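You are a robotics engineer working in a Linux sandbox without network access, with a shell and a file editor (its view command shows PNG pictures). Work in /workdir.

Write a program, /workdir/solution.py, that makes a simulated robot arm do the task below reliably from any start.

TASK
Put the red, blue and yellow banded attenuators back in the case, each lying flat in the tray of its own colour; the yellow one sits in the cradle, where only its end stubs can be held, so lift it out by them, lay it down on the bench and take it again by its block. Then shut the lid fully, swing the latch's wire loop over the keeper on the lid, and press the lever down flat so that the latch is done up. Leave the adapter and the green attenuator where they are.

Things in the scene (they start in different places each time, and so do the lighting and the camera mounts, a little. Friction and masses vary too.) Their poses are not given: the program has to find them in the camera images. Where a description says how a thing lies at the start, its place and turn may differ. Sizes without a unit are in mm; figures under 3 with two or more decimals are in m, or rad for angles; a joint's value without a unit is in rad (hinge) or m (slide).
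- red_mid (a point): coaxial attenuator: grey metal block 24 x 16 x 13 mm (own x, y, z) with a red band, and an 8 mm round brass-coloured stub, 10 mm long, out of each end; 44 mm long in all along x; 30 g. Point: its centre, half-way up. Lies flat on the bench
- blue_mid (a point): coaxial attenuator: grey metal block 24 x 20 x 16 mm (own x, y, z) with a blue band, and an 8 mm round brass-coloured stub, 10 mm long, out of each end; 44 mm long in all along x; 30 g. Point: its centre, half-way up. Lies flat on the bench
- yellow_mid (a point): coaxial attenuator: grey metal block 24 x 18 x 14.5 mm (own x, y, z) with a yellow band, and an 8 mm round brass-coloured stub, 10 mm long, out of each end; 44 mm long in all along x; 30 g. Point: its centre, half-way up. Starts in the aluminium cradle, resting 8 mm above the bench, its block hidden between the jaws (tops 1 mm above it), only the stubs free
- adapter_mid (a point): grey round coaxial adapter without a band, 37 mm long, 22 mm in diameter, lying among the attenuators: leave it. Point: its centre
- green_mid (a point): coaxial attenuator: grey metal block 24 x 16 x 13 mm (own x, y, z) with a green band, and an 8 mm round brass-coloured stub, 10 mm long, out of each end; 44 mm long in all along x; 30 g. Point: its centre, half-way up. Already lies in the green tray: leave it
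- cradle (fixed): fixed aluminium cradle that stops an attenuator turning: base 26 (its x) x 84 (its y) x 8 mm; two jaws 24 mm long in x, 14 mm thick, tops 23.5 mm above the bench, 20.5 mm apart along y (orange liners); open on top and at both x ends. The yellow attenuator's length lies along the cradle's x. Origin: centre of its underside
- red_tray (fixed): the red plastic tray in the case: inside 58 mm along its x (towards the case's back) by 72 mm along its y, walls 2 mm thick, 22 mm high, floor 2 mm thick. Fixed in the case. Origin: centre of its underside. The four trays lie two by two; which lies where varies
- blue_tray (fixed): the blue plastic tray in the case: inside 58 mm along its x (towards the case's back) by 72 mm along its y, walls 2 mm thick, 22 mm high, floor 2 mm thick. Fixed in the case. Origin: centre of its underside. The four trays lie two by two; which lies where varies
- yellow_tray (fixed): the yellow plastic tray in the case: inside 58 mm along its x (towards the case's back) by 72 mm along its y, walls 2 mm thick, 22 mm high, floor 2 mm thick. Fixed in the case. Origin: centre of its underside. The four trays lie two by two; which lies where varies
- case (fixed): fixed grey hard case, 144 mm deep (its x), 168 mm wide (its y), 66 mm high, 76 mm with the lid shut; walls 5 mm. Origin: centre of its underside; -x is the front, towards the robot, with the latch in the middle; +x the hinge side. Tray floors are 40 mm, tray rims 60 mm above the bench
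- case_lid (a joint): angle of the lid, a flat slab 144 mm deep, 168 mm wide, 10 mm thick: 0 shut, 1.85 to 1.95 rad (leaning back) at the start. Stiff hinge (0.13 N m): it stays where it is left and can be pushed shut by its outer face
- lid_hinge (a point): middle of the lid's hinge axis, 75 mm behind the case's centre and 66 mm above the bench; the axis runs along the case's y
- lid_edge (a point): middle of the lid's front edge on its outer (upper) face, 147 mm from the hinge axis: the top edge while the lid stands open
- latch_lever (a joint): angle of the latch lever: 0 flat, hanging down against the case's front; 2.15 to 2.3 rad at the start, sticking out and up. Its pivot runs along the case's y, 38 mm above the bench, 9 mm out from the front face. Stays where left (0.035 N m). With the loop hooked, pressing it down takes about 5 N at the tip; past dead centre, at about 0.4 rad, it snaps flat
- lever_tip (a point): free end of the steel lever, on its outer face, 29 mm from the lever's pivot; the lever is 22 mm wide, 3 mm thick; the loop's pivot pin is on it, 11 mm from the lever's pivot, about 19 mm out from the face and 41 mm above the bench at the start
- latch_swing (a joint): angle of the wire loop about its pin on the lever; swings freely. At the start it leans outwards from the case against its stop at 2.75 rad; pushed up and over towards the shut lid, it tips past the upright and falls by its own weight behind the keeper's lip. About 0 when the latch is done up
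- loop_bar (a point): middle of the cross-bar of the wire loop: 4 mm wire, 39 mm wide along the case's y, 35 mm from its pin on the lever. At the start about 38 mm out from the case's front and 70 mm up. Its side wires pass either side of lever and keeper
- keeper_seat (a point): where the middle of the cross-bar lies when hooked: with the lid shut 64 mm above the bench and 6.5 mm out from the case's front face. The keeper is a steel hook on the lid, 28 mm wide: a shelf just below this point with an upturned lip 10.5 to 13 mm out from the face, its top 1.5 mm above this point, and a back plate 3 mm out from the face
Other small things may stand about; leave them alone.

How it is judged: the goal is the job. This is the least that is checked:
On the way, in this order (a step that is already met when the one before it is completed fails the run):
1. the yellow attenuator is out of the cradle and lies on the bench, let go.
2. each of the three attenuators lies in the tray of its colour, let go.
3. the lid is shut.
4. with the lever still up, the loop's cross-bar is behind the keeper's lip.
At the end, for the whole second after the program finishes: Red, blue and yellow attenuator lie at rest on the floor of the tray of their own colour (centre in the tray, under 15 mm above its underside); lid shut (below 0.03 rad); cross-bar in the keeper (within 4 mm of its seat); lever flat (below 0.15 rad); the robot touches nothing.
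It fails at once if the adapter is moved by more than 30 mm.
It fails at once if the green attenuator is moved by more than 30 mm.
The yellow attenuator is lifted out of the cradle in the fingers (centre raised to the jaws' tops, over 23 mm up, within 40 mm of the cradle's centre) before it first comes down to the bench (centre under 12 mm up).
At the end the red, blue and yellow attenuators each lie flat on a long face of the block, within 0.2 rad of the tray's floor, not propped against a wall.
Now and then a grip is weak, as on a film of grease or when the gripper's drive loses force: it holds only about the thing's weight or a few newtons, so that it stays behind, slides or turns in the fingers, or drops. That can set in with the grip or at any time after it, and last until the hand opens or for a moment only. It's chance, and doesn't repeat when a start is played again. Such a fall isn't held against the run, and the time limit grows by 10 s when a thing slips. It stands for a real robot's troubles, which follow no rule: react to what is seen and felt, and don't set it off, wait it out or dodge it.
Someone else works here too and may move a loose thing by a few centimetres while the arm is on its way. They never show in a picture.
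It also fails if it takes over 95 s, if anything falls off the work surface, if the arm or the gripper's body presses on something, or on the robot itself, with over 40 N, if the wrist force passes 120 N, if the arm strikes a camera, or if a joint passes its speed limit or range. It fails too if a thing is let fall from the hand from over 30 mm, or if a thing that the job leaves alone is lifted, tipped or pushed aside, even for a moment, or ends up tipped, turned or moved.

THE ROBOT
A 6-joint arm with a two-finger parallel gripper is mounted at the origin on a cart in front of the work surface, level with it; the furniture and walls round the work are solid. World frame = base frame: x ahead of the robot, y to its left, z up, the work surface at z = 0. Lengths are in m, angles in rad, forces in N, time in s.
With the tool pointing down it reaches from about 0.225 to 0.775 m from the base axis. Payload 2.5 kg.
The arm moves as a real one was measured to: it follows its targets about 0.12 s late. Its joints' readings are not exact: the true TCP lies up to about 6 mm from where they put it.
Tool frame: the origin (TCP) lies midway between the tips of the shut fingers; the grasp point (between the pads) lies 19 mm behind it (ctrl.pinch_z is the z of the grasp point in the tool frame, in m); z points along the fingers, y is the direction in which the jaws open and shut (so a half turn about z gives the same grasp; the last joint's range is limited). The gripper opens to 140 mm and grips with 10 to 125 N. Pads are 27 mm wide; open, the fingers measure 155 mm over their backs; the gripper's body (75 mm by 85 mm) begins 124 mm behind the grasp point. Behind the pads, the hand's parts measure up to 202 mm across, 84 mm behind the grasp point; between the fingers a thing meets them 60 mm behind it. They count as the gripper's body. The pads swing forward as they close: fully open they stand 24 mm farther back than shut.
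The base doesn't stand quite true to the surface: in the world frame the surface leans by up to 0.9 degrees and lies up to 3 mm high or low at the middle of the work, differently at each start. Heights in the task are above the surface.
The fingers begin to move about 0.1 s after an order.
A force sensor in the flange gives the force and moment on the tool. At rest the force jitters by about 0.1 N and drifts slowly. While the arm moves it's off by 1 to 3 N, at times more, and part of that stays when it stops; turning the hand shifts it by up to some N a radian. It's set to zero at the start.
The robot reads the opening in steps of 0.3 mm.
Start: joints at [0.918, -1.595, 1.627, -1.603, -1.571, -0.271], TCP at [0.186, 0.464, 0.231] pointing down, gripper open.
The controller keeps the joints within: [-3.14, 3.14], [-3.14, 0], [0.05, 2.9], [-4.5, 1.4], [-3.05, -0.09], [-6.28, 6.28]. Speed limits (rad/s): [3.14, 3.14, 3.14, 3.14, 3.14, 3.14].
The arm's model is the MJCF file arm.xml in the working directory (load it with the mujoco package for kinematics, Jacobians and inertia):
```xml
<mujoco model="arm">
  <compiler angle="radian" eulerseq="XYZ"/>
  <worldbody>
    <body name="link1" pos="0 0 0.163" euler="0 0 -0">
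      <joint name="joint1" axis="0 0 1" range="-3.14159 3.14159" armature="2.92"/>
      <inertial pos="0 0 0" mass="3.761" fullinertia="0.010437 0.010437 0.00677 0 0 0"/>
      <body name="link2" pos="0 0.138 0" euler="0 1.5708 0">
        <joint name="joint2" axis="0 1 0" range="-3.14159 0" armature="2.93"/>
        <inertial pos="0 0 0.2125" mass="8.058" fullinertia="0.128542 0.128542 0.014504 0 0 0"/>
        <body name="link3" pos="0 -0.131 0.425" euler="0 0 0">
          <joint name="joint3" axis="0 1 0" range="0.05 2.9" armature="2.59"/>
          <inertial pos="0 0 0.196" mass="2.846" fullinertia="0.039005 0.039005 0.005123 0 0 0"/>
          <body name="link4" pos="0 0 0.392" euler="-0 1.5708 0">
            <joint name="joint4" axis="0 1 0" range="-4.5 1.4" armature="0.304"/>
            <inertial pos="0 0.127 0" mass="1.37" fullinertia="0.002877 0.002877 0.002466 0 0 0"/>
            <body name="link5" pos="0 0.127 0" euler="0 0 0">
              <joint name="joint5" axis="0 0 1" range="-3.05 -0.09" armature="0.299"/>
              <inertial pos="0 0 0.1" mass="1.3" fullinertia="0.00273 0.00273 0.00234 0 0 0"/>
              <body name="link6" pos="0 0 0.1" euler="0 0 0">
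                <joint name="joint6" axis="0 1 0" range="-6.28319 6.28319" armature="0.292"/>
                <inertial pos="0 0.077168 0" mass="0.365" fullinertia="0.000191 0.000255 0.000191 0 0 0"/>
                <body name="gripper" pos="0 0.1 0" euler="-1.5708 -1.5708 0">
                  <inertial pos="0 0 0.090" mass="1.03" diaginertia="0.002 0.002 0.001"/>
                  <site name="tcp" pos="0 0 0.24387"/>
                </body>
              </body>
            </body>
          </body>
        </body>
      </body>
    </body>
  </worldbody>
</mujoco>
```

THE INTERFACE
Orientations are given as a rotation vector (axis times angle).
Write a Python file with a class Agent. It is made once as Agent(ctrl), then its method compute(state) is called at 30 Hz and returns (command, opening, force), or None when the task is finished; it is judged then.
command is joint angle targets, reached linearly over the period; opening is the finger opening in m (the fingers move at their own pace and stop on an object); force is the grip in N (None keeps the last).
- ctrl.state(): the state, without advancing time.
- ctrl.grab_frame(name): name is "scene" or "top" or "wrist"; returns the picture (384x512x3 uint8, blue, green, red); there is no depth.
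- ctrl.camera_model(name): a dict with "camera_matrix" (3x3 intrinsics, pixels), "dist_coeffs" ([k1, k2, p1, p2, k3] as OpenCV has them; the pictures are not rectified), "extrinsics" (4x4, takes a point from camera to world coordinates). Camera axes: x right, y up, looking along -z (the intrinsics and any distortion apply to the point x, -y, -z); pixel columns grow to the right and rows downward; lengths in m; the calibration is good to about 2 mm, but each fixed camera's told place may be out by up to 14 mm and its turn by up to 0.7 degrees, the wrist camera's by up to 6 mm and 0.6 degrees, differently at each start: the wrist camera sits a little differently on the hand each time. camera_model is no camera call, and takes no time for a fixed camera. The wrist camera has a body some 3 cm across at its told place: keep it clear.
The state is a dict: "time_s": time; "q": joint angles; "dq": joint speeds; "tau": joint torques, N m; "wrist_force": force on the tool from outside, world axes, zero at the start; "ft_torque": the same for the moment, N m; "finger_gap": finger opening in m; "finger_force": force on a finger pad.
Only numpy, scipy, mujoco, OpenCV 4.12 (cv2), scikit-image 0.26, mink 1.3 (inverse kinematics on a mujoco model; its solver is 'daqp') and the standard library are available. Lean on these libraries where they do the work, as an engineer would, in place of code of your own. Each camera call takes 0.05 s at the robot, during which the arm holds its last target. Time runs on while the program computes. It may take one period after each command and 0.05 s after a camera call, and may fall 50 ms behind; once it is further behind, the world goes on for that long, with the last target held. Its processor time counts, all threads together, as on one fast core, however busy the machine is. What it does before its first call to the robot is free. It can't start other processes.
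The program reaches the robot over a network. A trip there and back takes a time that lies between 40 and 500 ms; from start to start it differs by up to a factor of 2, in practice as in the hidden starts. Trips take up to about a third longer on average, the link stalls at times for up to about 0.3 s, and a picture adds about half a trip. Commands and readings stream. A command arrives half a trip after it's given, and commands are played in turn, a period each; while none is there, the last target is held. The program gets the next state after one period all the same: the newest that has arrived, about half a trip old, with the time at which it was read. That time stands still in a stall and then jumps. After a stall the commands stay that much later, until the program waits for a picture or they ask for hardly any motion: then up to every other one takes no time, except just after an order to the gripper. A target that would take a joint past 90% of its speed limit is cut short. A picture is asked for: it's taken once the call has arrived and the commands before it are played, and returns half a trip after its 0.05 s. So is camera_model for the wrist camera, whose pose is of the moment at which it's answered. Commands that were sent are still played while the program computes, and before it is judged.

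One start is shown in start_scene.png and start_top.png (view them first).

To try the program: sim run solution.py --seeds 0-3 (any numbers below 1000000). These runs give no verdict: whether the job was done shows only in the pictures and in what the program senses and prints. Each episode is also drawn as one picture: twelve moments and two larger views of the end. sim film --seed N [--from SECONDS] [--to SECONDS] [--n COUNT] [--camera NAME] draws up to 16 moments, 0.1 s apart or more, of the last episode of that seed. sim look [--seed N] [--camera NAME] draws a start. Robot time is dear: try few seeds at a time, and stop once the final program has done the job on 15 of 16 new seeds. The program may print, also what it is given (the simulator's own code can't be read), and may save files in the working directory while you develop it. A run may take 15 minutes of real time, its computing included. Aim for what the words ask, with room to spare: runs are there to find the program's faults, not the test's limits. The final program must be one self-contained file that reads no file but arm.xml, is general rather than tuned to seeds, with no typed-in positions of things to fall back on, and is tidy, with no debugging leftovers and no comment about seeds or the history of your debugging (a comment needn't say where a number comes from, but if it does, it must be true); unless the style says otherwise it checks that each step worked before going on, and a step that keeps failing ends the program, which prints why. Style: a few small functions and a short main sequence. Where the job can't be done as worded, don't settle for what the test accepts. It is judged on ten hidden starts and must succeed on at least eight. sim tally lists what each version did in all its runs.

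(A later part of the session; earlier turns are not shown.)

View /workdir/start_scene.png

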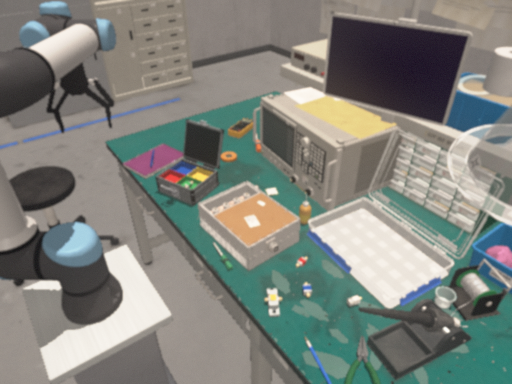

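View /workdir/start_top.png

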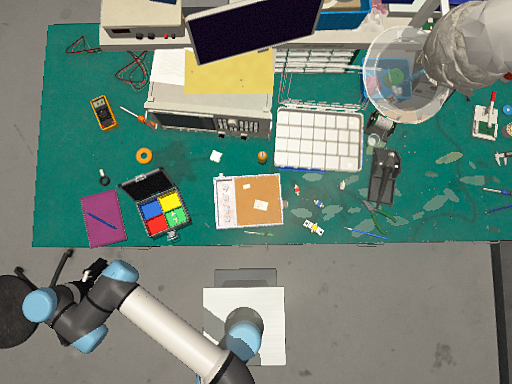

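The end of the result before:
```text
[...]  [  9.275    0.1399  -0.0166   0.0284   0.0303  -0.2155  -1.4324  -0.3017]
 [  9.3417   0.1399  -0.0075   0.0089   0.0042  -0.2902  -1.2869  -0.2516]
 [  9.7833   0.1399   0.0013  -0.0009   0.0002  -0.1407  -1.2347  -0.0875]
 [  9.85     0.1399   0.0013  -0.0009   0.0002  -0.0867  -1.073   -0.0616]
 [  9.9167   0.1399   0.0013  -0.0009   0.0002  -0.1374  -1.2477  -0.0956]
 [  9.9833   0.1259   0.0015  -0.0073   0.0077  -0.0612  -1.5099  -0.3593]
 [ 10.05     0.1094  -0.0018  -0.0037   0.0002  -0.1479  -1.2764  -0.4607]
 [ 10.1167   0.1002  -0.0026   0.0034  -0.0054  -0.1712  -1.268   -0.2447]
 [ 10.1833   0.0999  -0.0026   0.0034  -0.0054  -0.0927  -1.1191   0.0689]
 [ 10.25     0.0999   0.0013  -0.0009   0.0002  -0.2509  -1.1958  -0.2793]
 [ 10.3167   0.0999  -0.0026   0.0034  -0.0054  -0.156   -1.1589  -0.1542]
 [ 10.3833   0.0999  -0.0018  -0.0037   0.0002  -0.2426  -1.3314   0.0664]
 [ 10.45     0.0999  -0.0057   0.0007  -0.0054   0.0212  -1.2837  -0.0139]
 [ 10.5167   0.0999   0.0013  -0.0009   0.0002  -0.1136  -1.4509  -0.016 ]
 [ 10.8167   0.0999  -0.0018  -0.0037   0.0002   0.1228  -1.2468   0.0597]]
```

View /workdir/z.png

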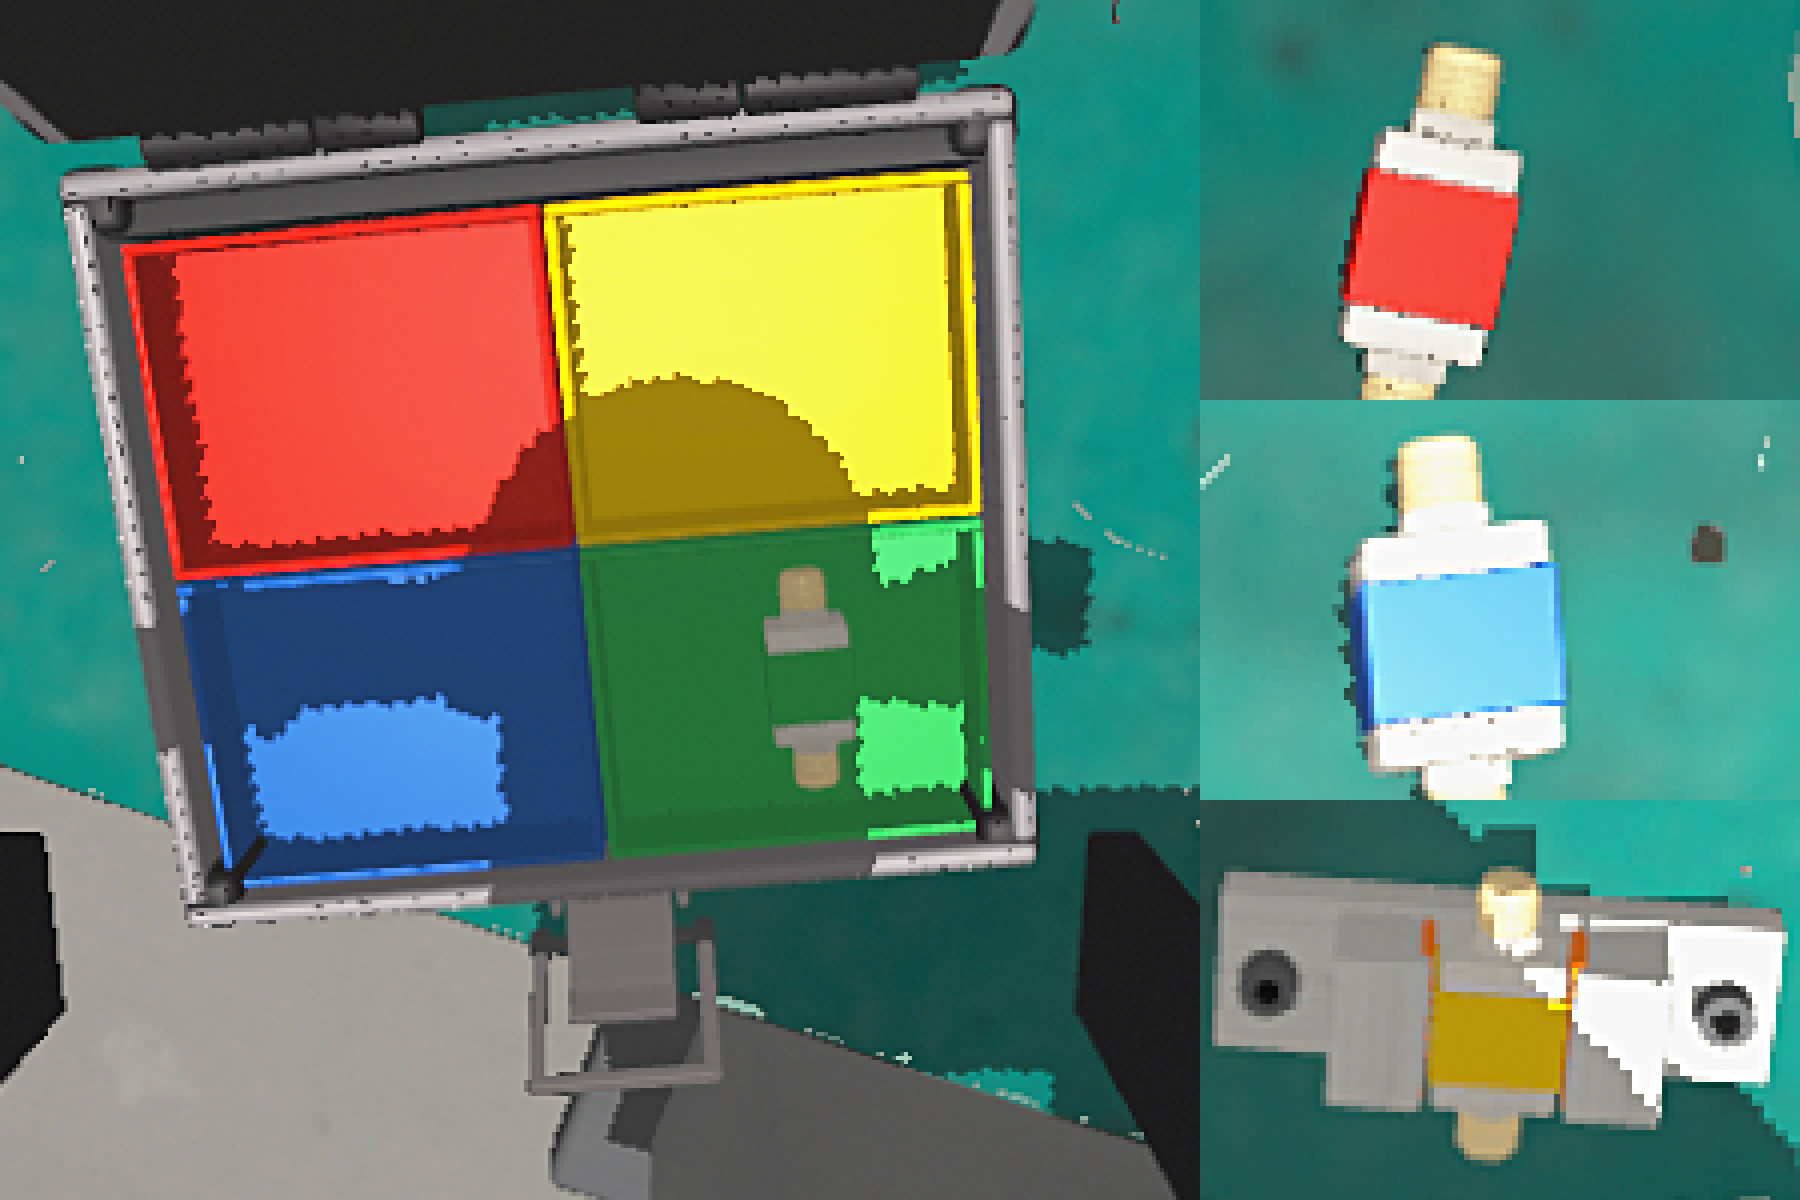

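```bash
cd /workdir; cat > vis.py <<'E'
import itertools
import cv2, numpy as np
from scipy.ndimage import map_coordinates
from scipy.optimize import least_squares
from scipy.spatial.transform import Rotation
MM=1e-3
BLOCK = {"red": (16*MM, 13*MM), "blue": (20*MM, 16*MM), "yellow": (18*MM, 14.5*MM)}
def frame(pose):
    c, s = np.cos(pose[3]), np.sin(pose[3])
    return np.array([[c, -s, 0, pose[0]], [s, c, 0, pose[1]], [0, 0, 1, pose[2]], [0, 0, 0, 1]])
def apply(T, p): return np.asarray(p) @ T[:3,:3].T + T[:3,3]
def box(size, centre=(0,0,0)): return np.array([np.subtract(centre,np.divide(size,2)),np.add(centre,np.divide(size,2))])*MM
def classify(image):
    b,g,r = cv2.split(image.astype(np.float32))
    hue,sat,val = cv2.split(cv2.cvtColor(image.astype(np.float32),cv2.COLOR_BGR2HSV))
    lit=val>40
    m={"red": ((hue<14)|(hue>345))&(sat>.4)&lit,
       "yellow": (hue>44)&(hue<68)&(sat>.48)&lit,
       "green": (hue>110)&(hue<150)&(sat>.4)&lit,
       "blue": (hue>186)&(hue<235)&(sat>.3)&lit,
       "black": (val<55)&(g-r<8)}
    m["metal"]=(r>.9*g)&(sat<.48)&(val>60)
    m["bench"]=(hue>140)&(hue<=186)&(r<=.9*g)&~m["black"]
    return m
class View:
    def __init__(s,image,model,T):
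        s.image=image;s.K=model['camera_matrix'];s.dist=model['dist_coeffs'];s.T=T@np.diag([1,-1,-1,1.]);s.inv=np.linalg.inv(s.T);s.eye=T[:3,3];s.masks=classify(image)
    def project(s,p):
        c=apply(s.inv,p);xy=c[...,:2]/c[...,2:];r2=(xy**2).sum(-1,keepdims=True)
        return xy*(1+s.dist[0]*r2)*s.K[[0,1],[0,1]]+s.K[:2,2]
    def sample(s,layer,p):
        uv=s.project(p);return map_coordinates(layer,[uv[...,1],uv[...,0]],order=1,mode='nearest')
def dist_to(mask): return cv2.distanceTransform((~mask).astype(np.uint8),cv2.DIST_L2,5)
def sdf(mask): return cv2.GaussianBlur(np.where(mask,.5-dist_to(~mask),dist_to(mask)-.5),(0,0),.7)
def outline(boxes,pose,view,step=1.5*MM):
    pts=[]
    for bx in boxes:
        C=np.array(list(itertools.product(*bx.T)))
        for a,b in itertools.combinations(C,2):
            if np.count_nonzero(a-b)==1: pts.append(np.linspace(a,b,int(np.linalg.norm(a-b)/step)+2)[1:-1])
    pts=np.vstack(pts);eye=apply(np.linalg.inv(frame(pose)),view.eye)
    for lo,hi in boxes:
        t=(np.array([lo+.05*MM,hi-.05*MM])[:,None]-eye)/(pts-eye)
        pts=pts[t.min(0).max(1)>t.max(0).min(1)]
    return pts
def fit(terms,guess,free=(0,1,2,3)):
    sc=np.diag([MM,MM,MM,.03])[list(free)]
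    def res(x):
        T=frame(guess+x@sc);return np.concatenate([v.sample(d,apply(T,p)) for v,d,p in terms])
    x=least_squares(res,np.zeros(len(free)),loss='soft_l1',max_nfev=30).x
    r=least_squares(res,x,loss='cauchy',max_nfev=30)
    return guess+r.x@sc,np.mean(abs(r.fun)<1.5)
def draw(terms,pose,s=4):
    out=[]
    for v in {id(t[0]):t[0] for t in terms}.values():
        im=cv2.resize(v.image,None,fx=s,fy=s,interpolation=cv2.INTER_NEAREST)
        for t in terms:
            if t[0] is v:
                for u in v.project(apply(frame(pose),t[2])): cv2.circle(im,tuple(int(a) for a in (u+.5)*s),1,(255,0,255),-1)
        out.append(im)
    return out
E
cat > a2.py <<'E'
import pickle,glob,time
from vis import *
np.set_printoptions(precision=2,suppress=True,linewidth=150)
D=pickle.load(open(glob.glob('d/p1*')[0],'rb'));R=D['rec'];cam=D['cams']['wrist'];X=np.linalg.inv(D['T0'])@cam['extrinsics']
def back(g): return 100*(np.cos(np.radians(2.8))-np.sqrt(1-(g/200-.049)**2))
ims=[]
for i in (2,3,5,6,8,9,10,11,12):
    g=R[i]['st']['finger_gap']*1000;v=View(R[i]['im'],cam,X)
    p=outline([box((27,7.5,60),(0,s*(g/2+3.75),-30-back(g))) for s in(1,-1)],np.zeros(4),v);p=p[p[:,2]>-(back(g)+22)*MM]
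    t=[(v,sdf(v.masks['black']),p)];P,q=fit(t,np.zeros(4));print(i,g,back(g),P*1000,q)
    if i==6: X2=np.linalg.inv(frame(P))@X
    if i in(6,9,11): ims.append(draw(t,P)[0][800:1300])
cv2.imwrite('z.png',np.vstack(ims))
def hit(v,uv,z):
    n=cv2.undistortPoints(np.array([[uv]],float),v.K,v.dist)[0,0];d=v.T[:3,:3]@[*n,1];return v.eye+d*(z-v.eye[2])/d[2]
for XX in (X,X2):
  V={i:View(r['im'],cam,r['T']@XX) for i,r in enumerate(R) if r['n']=='wrist'}
  for col,uv,yaw in(('red',(170,99),.8),('blue',(361,113),-.5)):
    W,H=np.array(BLOCK[col])*1000;g=np.r_[hit(V[6],uv,.007),yaw]
    def terms(I,g): return [(V[i],sdf(V[i].masks[col]|V[i].masks['metal']),outline([box((24,W,H)),box((44,7,5))],g,V[i])) for i in I]
    for I in([5],[6],[12],[14]): P,q=fit(terms(I,g),g,(0,1,3));print(col,I,P*1000,q)
    for I in([6,12],[6,14],[12,14]): P,q=fit(terms(I,g),g);print(col,I,P*1000,q)
  g=np.r_[hit(V[4],(225,156),.06),.44];g[2]=0
  for I in([3],[4],[3,4]):
    t=[(V[i],sdf(V[i].masks[c]),outline([box((62,76,.2),(31*a,38*b,60))],g,V[i],.004)) for i in I for c,a,b in(('red',1,1),('yellow',1,-1),('blue',-1,1),('green',-1,-1))]
    t0=time.time();P,q=fit(t,g);print('case',I,P*1000,q,time.time()-t0)
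cv2.imwrite('z2.png',draw(t,P)[1][100:1200,300:1500])
for z in(.05,.06,.07,.08,.09):print(z,hit(V[5],(68,33),z)*1000,hit(View(R[0]['im'],D['cams']['top'],R[0]['E']),(287,165),z)*1000, hit(V[5],(107,43),0)*1000)
E
python a2.py
```

View /workdir/z.png

View /workdir/z2.png

```text
2 139.92 23.938554241395906 [ 0.77 -0.44 -5.04 -2.74] 0.8113207547169812
3 139.92 23.938554241395906 [ 0.43 -0.52 -4.86 -0.44] 0.9339622641509434
5 139.92 23.938554241395906 [ 0.38 -0.54 -5.24  3.14] 0.7169811320754716
6 139.92 23.938554241395906 [ 0.34 -0.53 -5.1   3.23] 0.7264150943396226
8 99.90499999999999 10.604232514080502 [-0.07 -0.49 -4.74 -3.89] 0.8584905660377359
9 59.89 3.067660184527954 [ 0.48 -0.31 -6.71 -1.47] 0.9528301886792453
10 29.945 0.3891832300542686 [-1.67 -0.91 -2.78 44.69] 0.9444444444444444
11 0.0 0.0007358807939894518 [  -4.57    0.84    9.1  -270.59] 0.7758620689655172
12 40.015 1.0283833913231177 [ 0.28 -0.43 -5.8  -5.93] 1.0
red [5] [ 528.43 -251.52    7.    830.81] 1.0
red [6] [ 528.73 -252.1     7.    823.77] 0.9894736842105263
red [12] [ 528.6  -253.6     7.    811.02] 0.9484536082474226
red [14] [ 529.75 -251.96    7.    827.58] 0.9666666666666667
red [6, 12] [ 528.48 -253.3    12.24  820.85] 0.9635416666666666
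red [6, 14] [ 529.18 -253.32   11.22  829.46] 0.8918918918918919
red [12, 14] [ 528.85 -253.47   10.52  819.58] 0.8823529411764706
blue [5] [ 516.74 -401.96    7.   -492.04] 1.0
blue [6] [ 517.09 -402.87    7.   -488.88] 0.9904761904761905
blue [12] [ 516.8  -404.94    7.   -492.42] 0.9791666666666666
blue [14] [ 518.01 -403.28    7.   -483.66] 0.8411214953271028
blue [6, 12] [ 517.06 -401.57   12.59 -490.42] 0.9950248756218906
blue [6, 14] [ 517.65 -402.05   11.78 -486.2 ] 0.9386792452830188
blue [12, 14] [ 517.45 -402.73   11.1  -493.89] 0.8866995073891626
case [3] [422.48 307.66   7.13 433.63] 1.0 0.02779245376586914
case [4] [423.37 307.31   5.93 433.93] 1.0 0.025971174240112305
case [3, 4] [423.02 307.47   6.38 433.3 ] 1.0 0.04268646240234375
red [5] [ 528.04 -252.32    7.    834.82] 1.0
red [6] [ 528.33 -253.36    7.    836.7 ] 1.0
red [12] [ 528.4  -253.67    7.    818.22] 0.9587628865979382
red [14] [ 528.66 -253.95    7.    840.16] 0.9888888888888889
red [6, 12] [ 528.34 -253.6     8.08  825.84] 0.9739583333333334
red [6, 14] [ 528.53 -253.55    6.51  833.39] 0.9513513513513514
red [12, 14] [ 528.53 -253.74    6.61  826.35] 0.9679144385026738
blue [5] [ 516.97 -400.99    7.   -487.65] 1.0
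blue [6] [ 517.35 -401.82    7.   -486.07] 0.9904761904761905
blue [12] [ 517.26 -402.28    7.   -492.21] 1.0
blue [14] [ 517.66 -402.52    7.   -488.22] 0.9439252336448598
blue [6, 12] [ 517.32 -401.67    7.94 -489.33] 1.0
blue [6, 14] [ 517.52 -402.25    6.67 -484.97] 0.9528301886792453
blue [12, 14] [ 517.51 -402.63    6.49 -489.18] 0.9458128078817734
case [3] [422.31 307.12   2.03 436.86] 1.0 0.017640352249145508
case [4] [423.17 306.81   0.83 437.15] 1.0 0.022958755493164062
case [3, 4] [422.84 306.95   1.29 436.56] 1.0 0.03853940963745117
0.05 [ 587.41 -129.27   50.  ] [ 590.22 -164.02   50.  ] [ 583.79 -147.24    0.  ]
0.06 [ 585.96 -133.79   60.  ] [ 588.32 -163.11   60.  ] [ 583.79 -147.24    0.  ]
0.07 [ 584.51 -138.32   70.  ] [ 586.42 -162.2    70.  ] [ 583.79 -147.24    0.  ]
0.08 [ 583.07 -142.84   80.  ] [ 584.52 -161.3    80.  ] [ 583.79 -147.24    0.  ]
0.09 [ 581.62 -147.37   90.  ] [ 582.62 -160.39   90.  ] [ 583.79 -147.24    0.  ]
```

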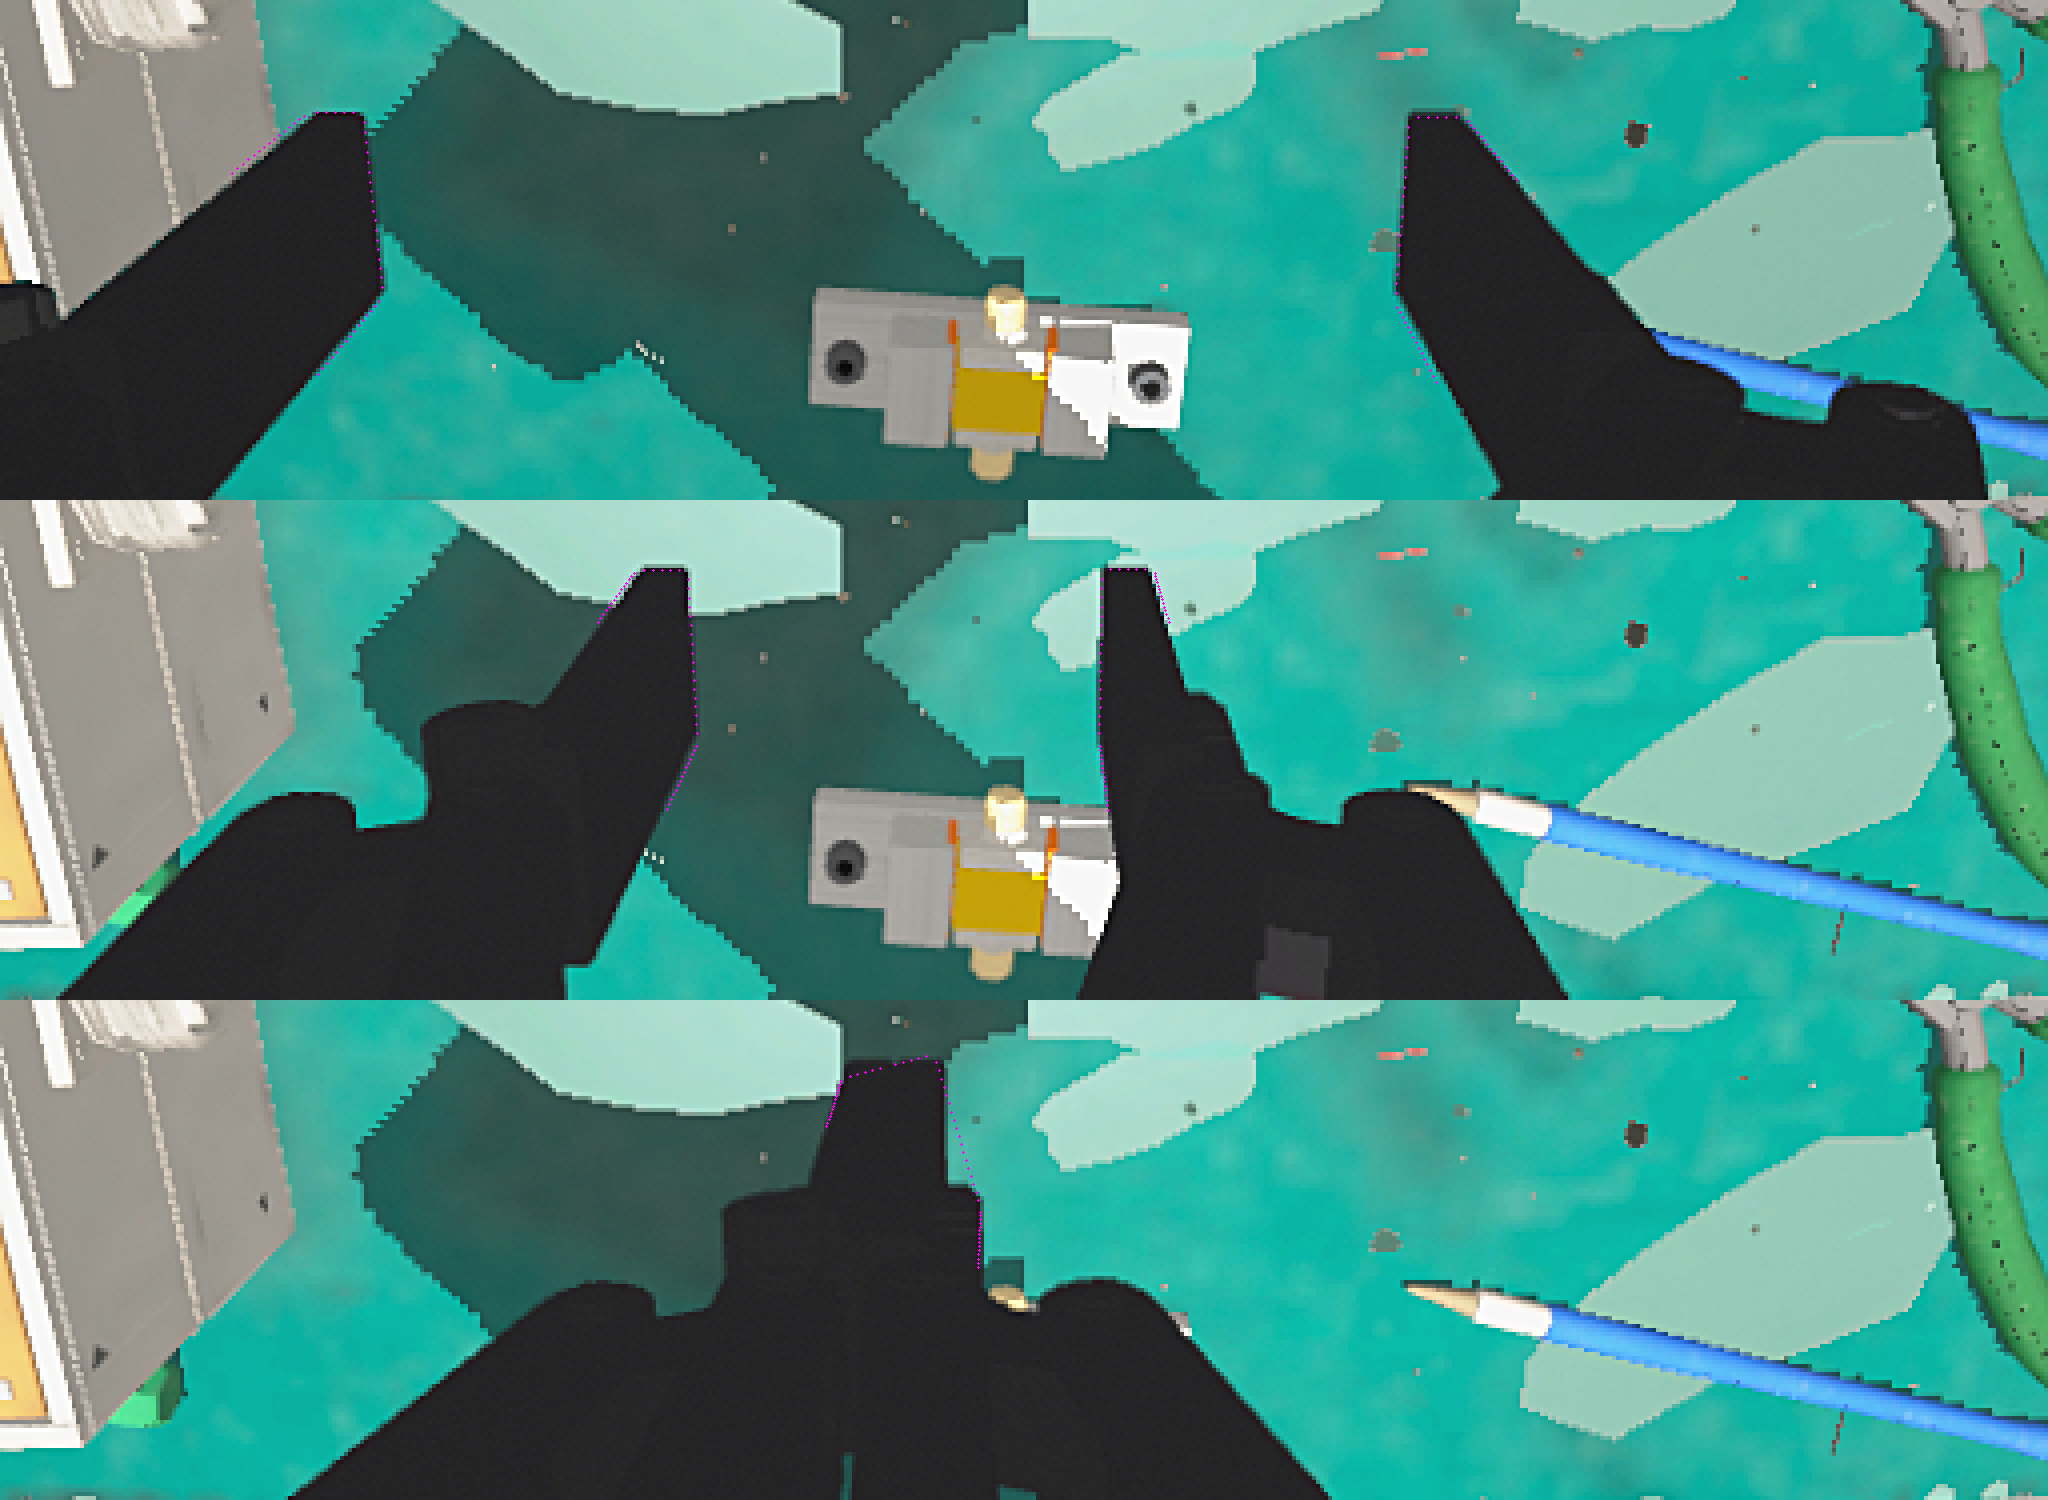

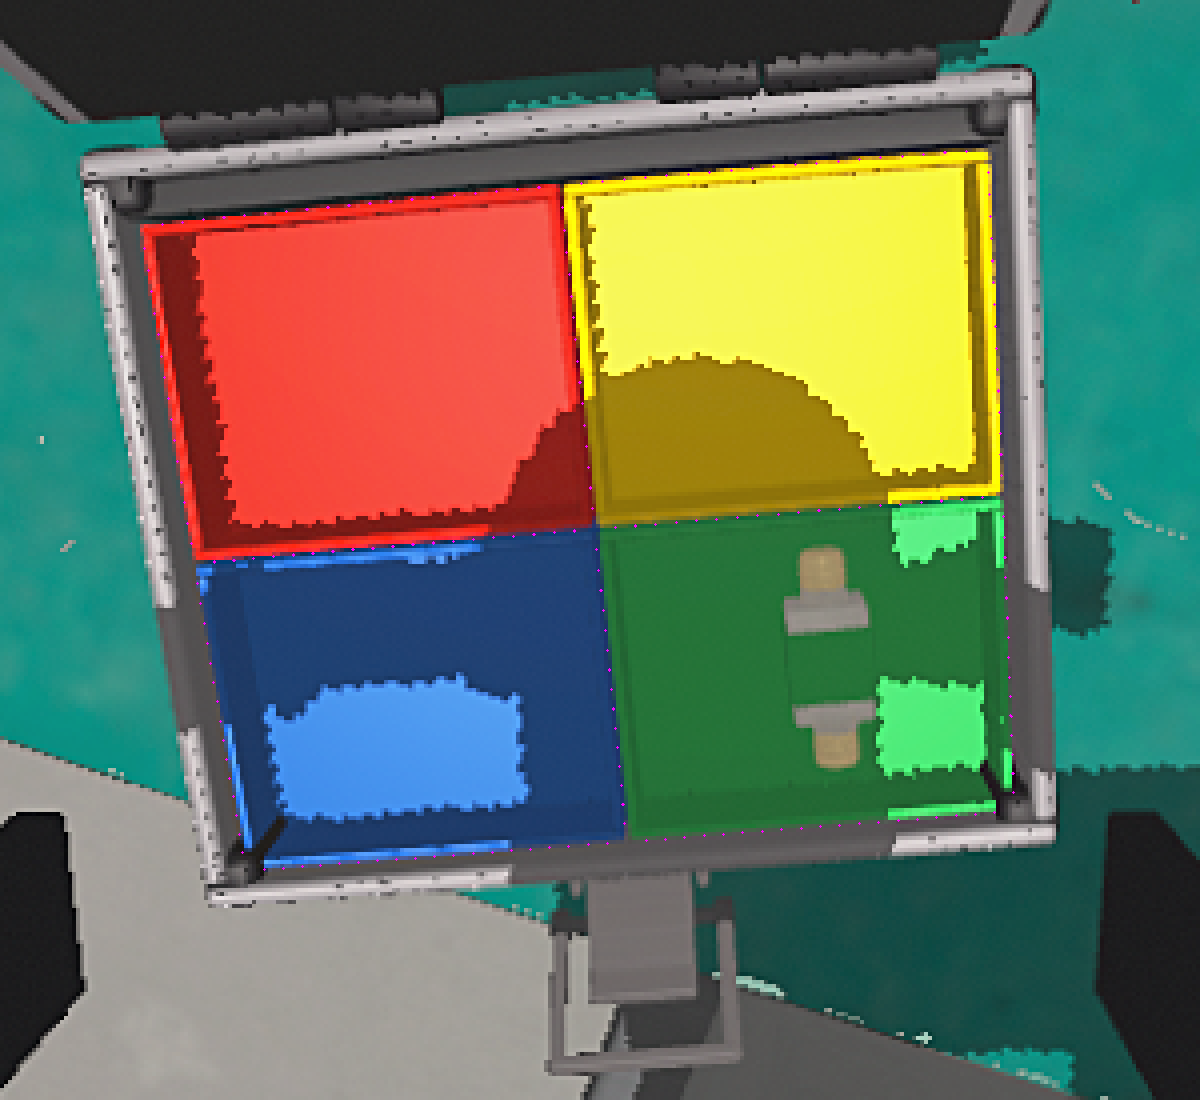

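```bash
cd /workdir; cat >> a2.py <<'E'
print('profile')
for i in (10,9):
    v=View(R[i]['im'],cam,X2);m=v.masks['black'];out=[]
    for row in range(216,384,6):
        c=np.flatnonzero(m[row,:470]).max()
        n=cv2.undistortPoints(np.array([[[c,row]]],float),v.K,v.dist)[0,0];d=v.T[:3,:3]@[*n,1];p=v.eye+d*(.0135-v.eye[0])/d[0]
        out.append((round(-p[2]*1000),round(p[1]*1000-R[i]['st']['finger_gap']*500)))
    print(out)
v=V[4];L=lambda a,b:np.linspace(a,b,20)*MM
t=[(v,0,outline([box((144,168,.2),(0,0,66))],P,v)),(v,0,L((-110,-19.5,70),(-110,19.5,70))),(v,0,L((-104.5,-11,55),(-104.5,11,55)))]
cv2.imwrite('z2.png',draw(t,P)[0][100:1250,300:1500])
E
python a2.py | tail -3
```

View /workdir/z2.png

```text
0.09 [ 581.62 -147.37   90.  ] [ 582.62 -160.39   90.  ] [ 583.79 -147.24    0.  ]
profile
[(2, 7), (13, 7), (23, 7), (32, 7), (40, 7), (48, 7), (55, 12), (61, 12), (68, 12), (73, 26), (79, 31), (84, 31), (89, 32), (93, 33), (97, 34), (101, 34), (105, 35), (109, 35), (112, 36), (116, 36), (119, 37), (122, 37), (124, 38), (127, 38), (130, 38), (132, 39), (135, 40), (137, 40)]
Traceback (most recent call last):
  File "/workdir/a2.py", line 33, in <module>
    c=np.flatnonzero(m[row,:470]).max()
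ValueError: zero-size array to reduction operation maximum which has no identity
```

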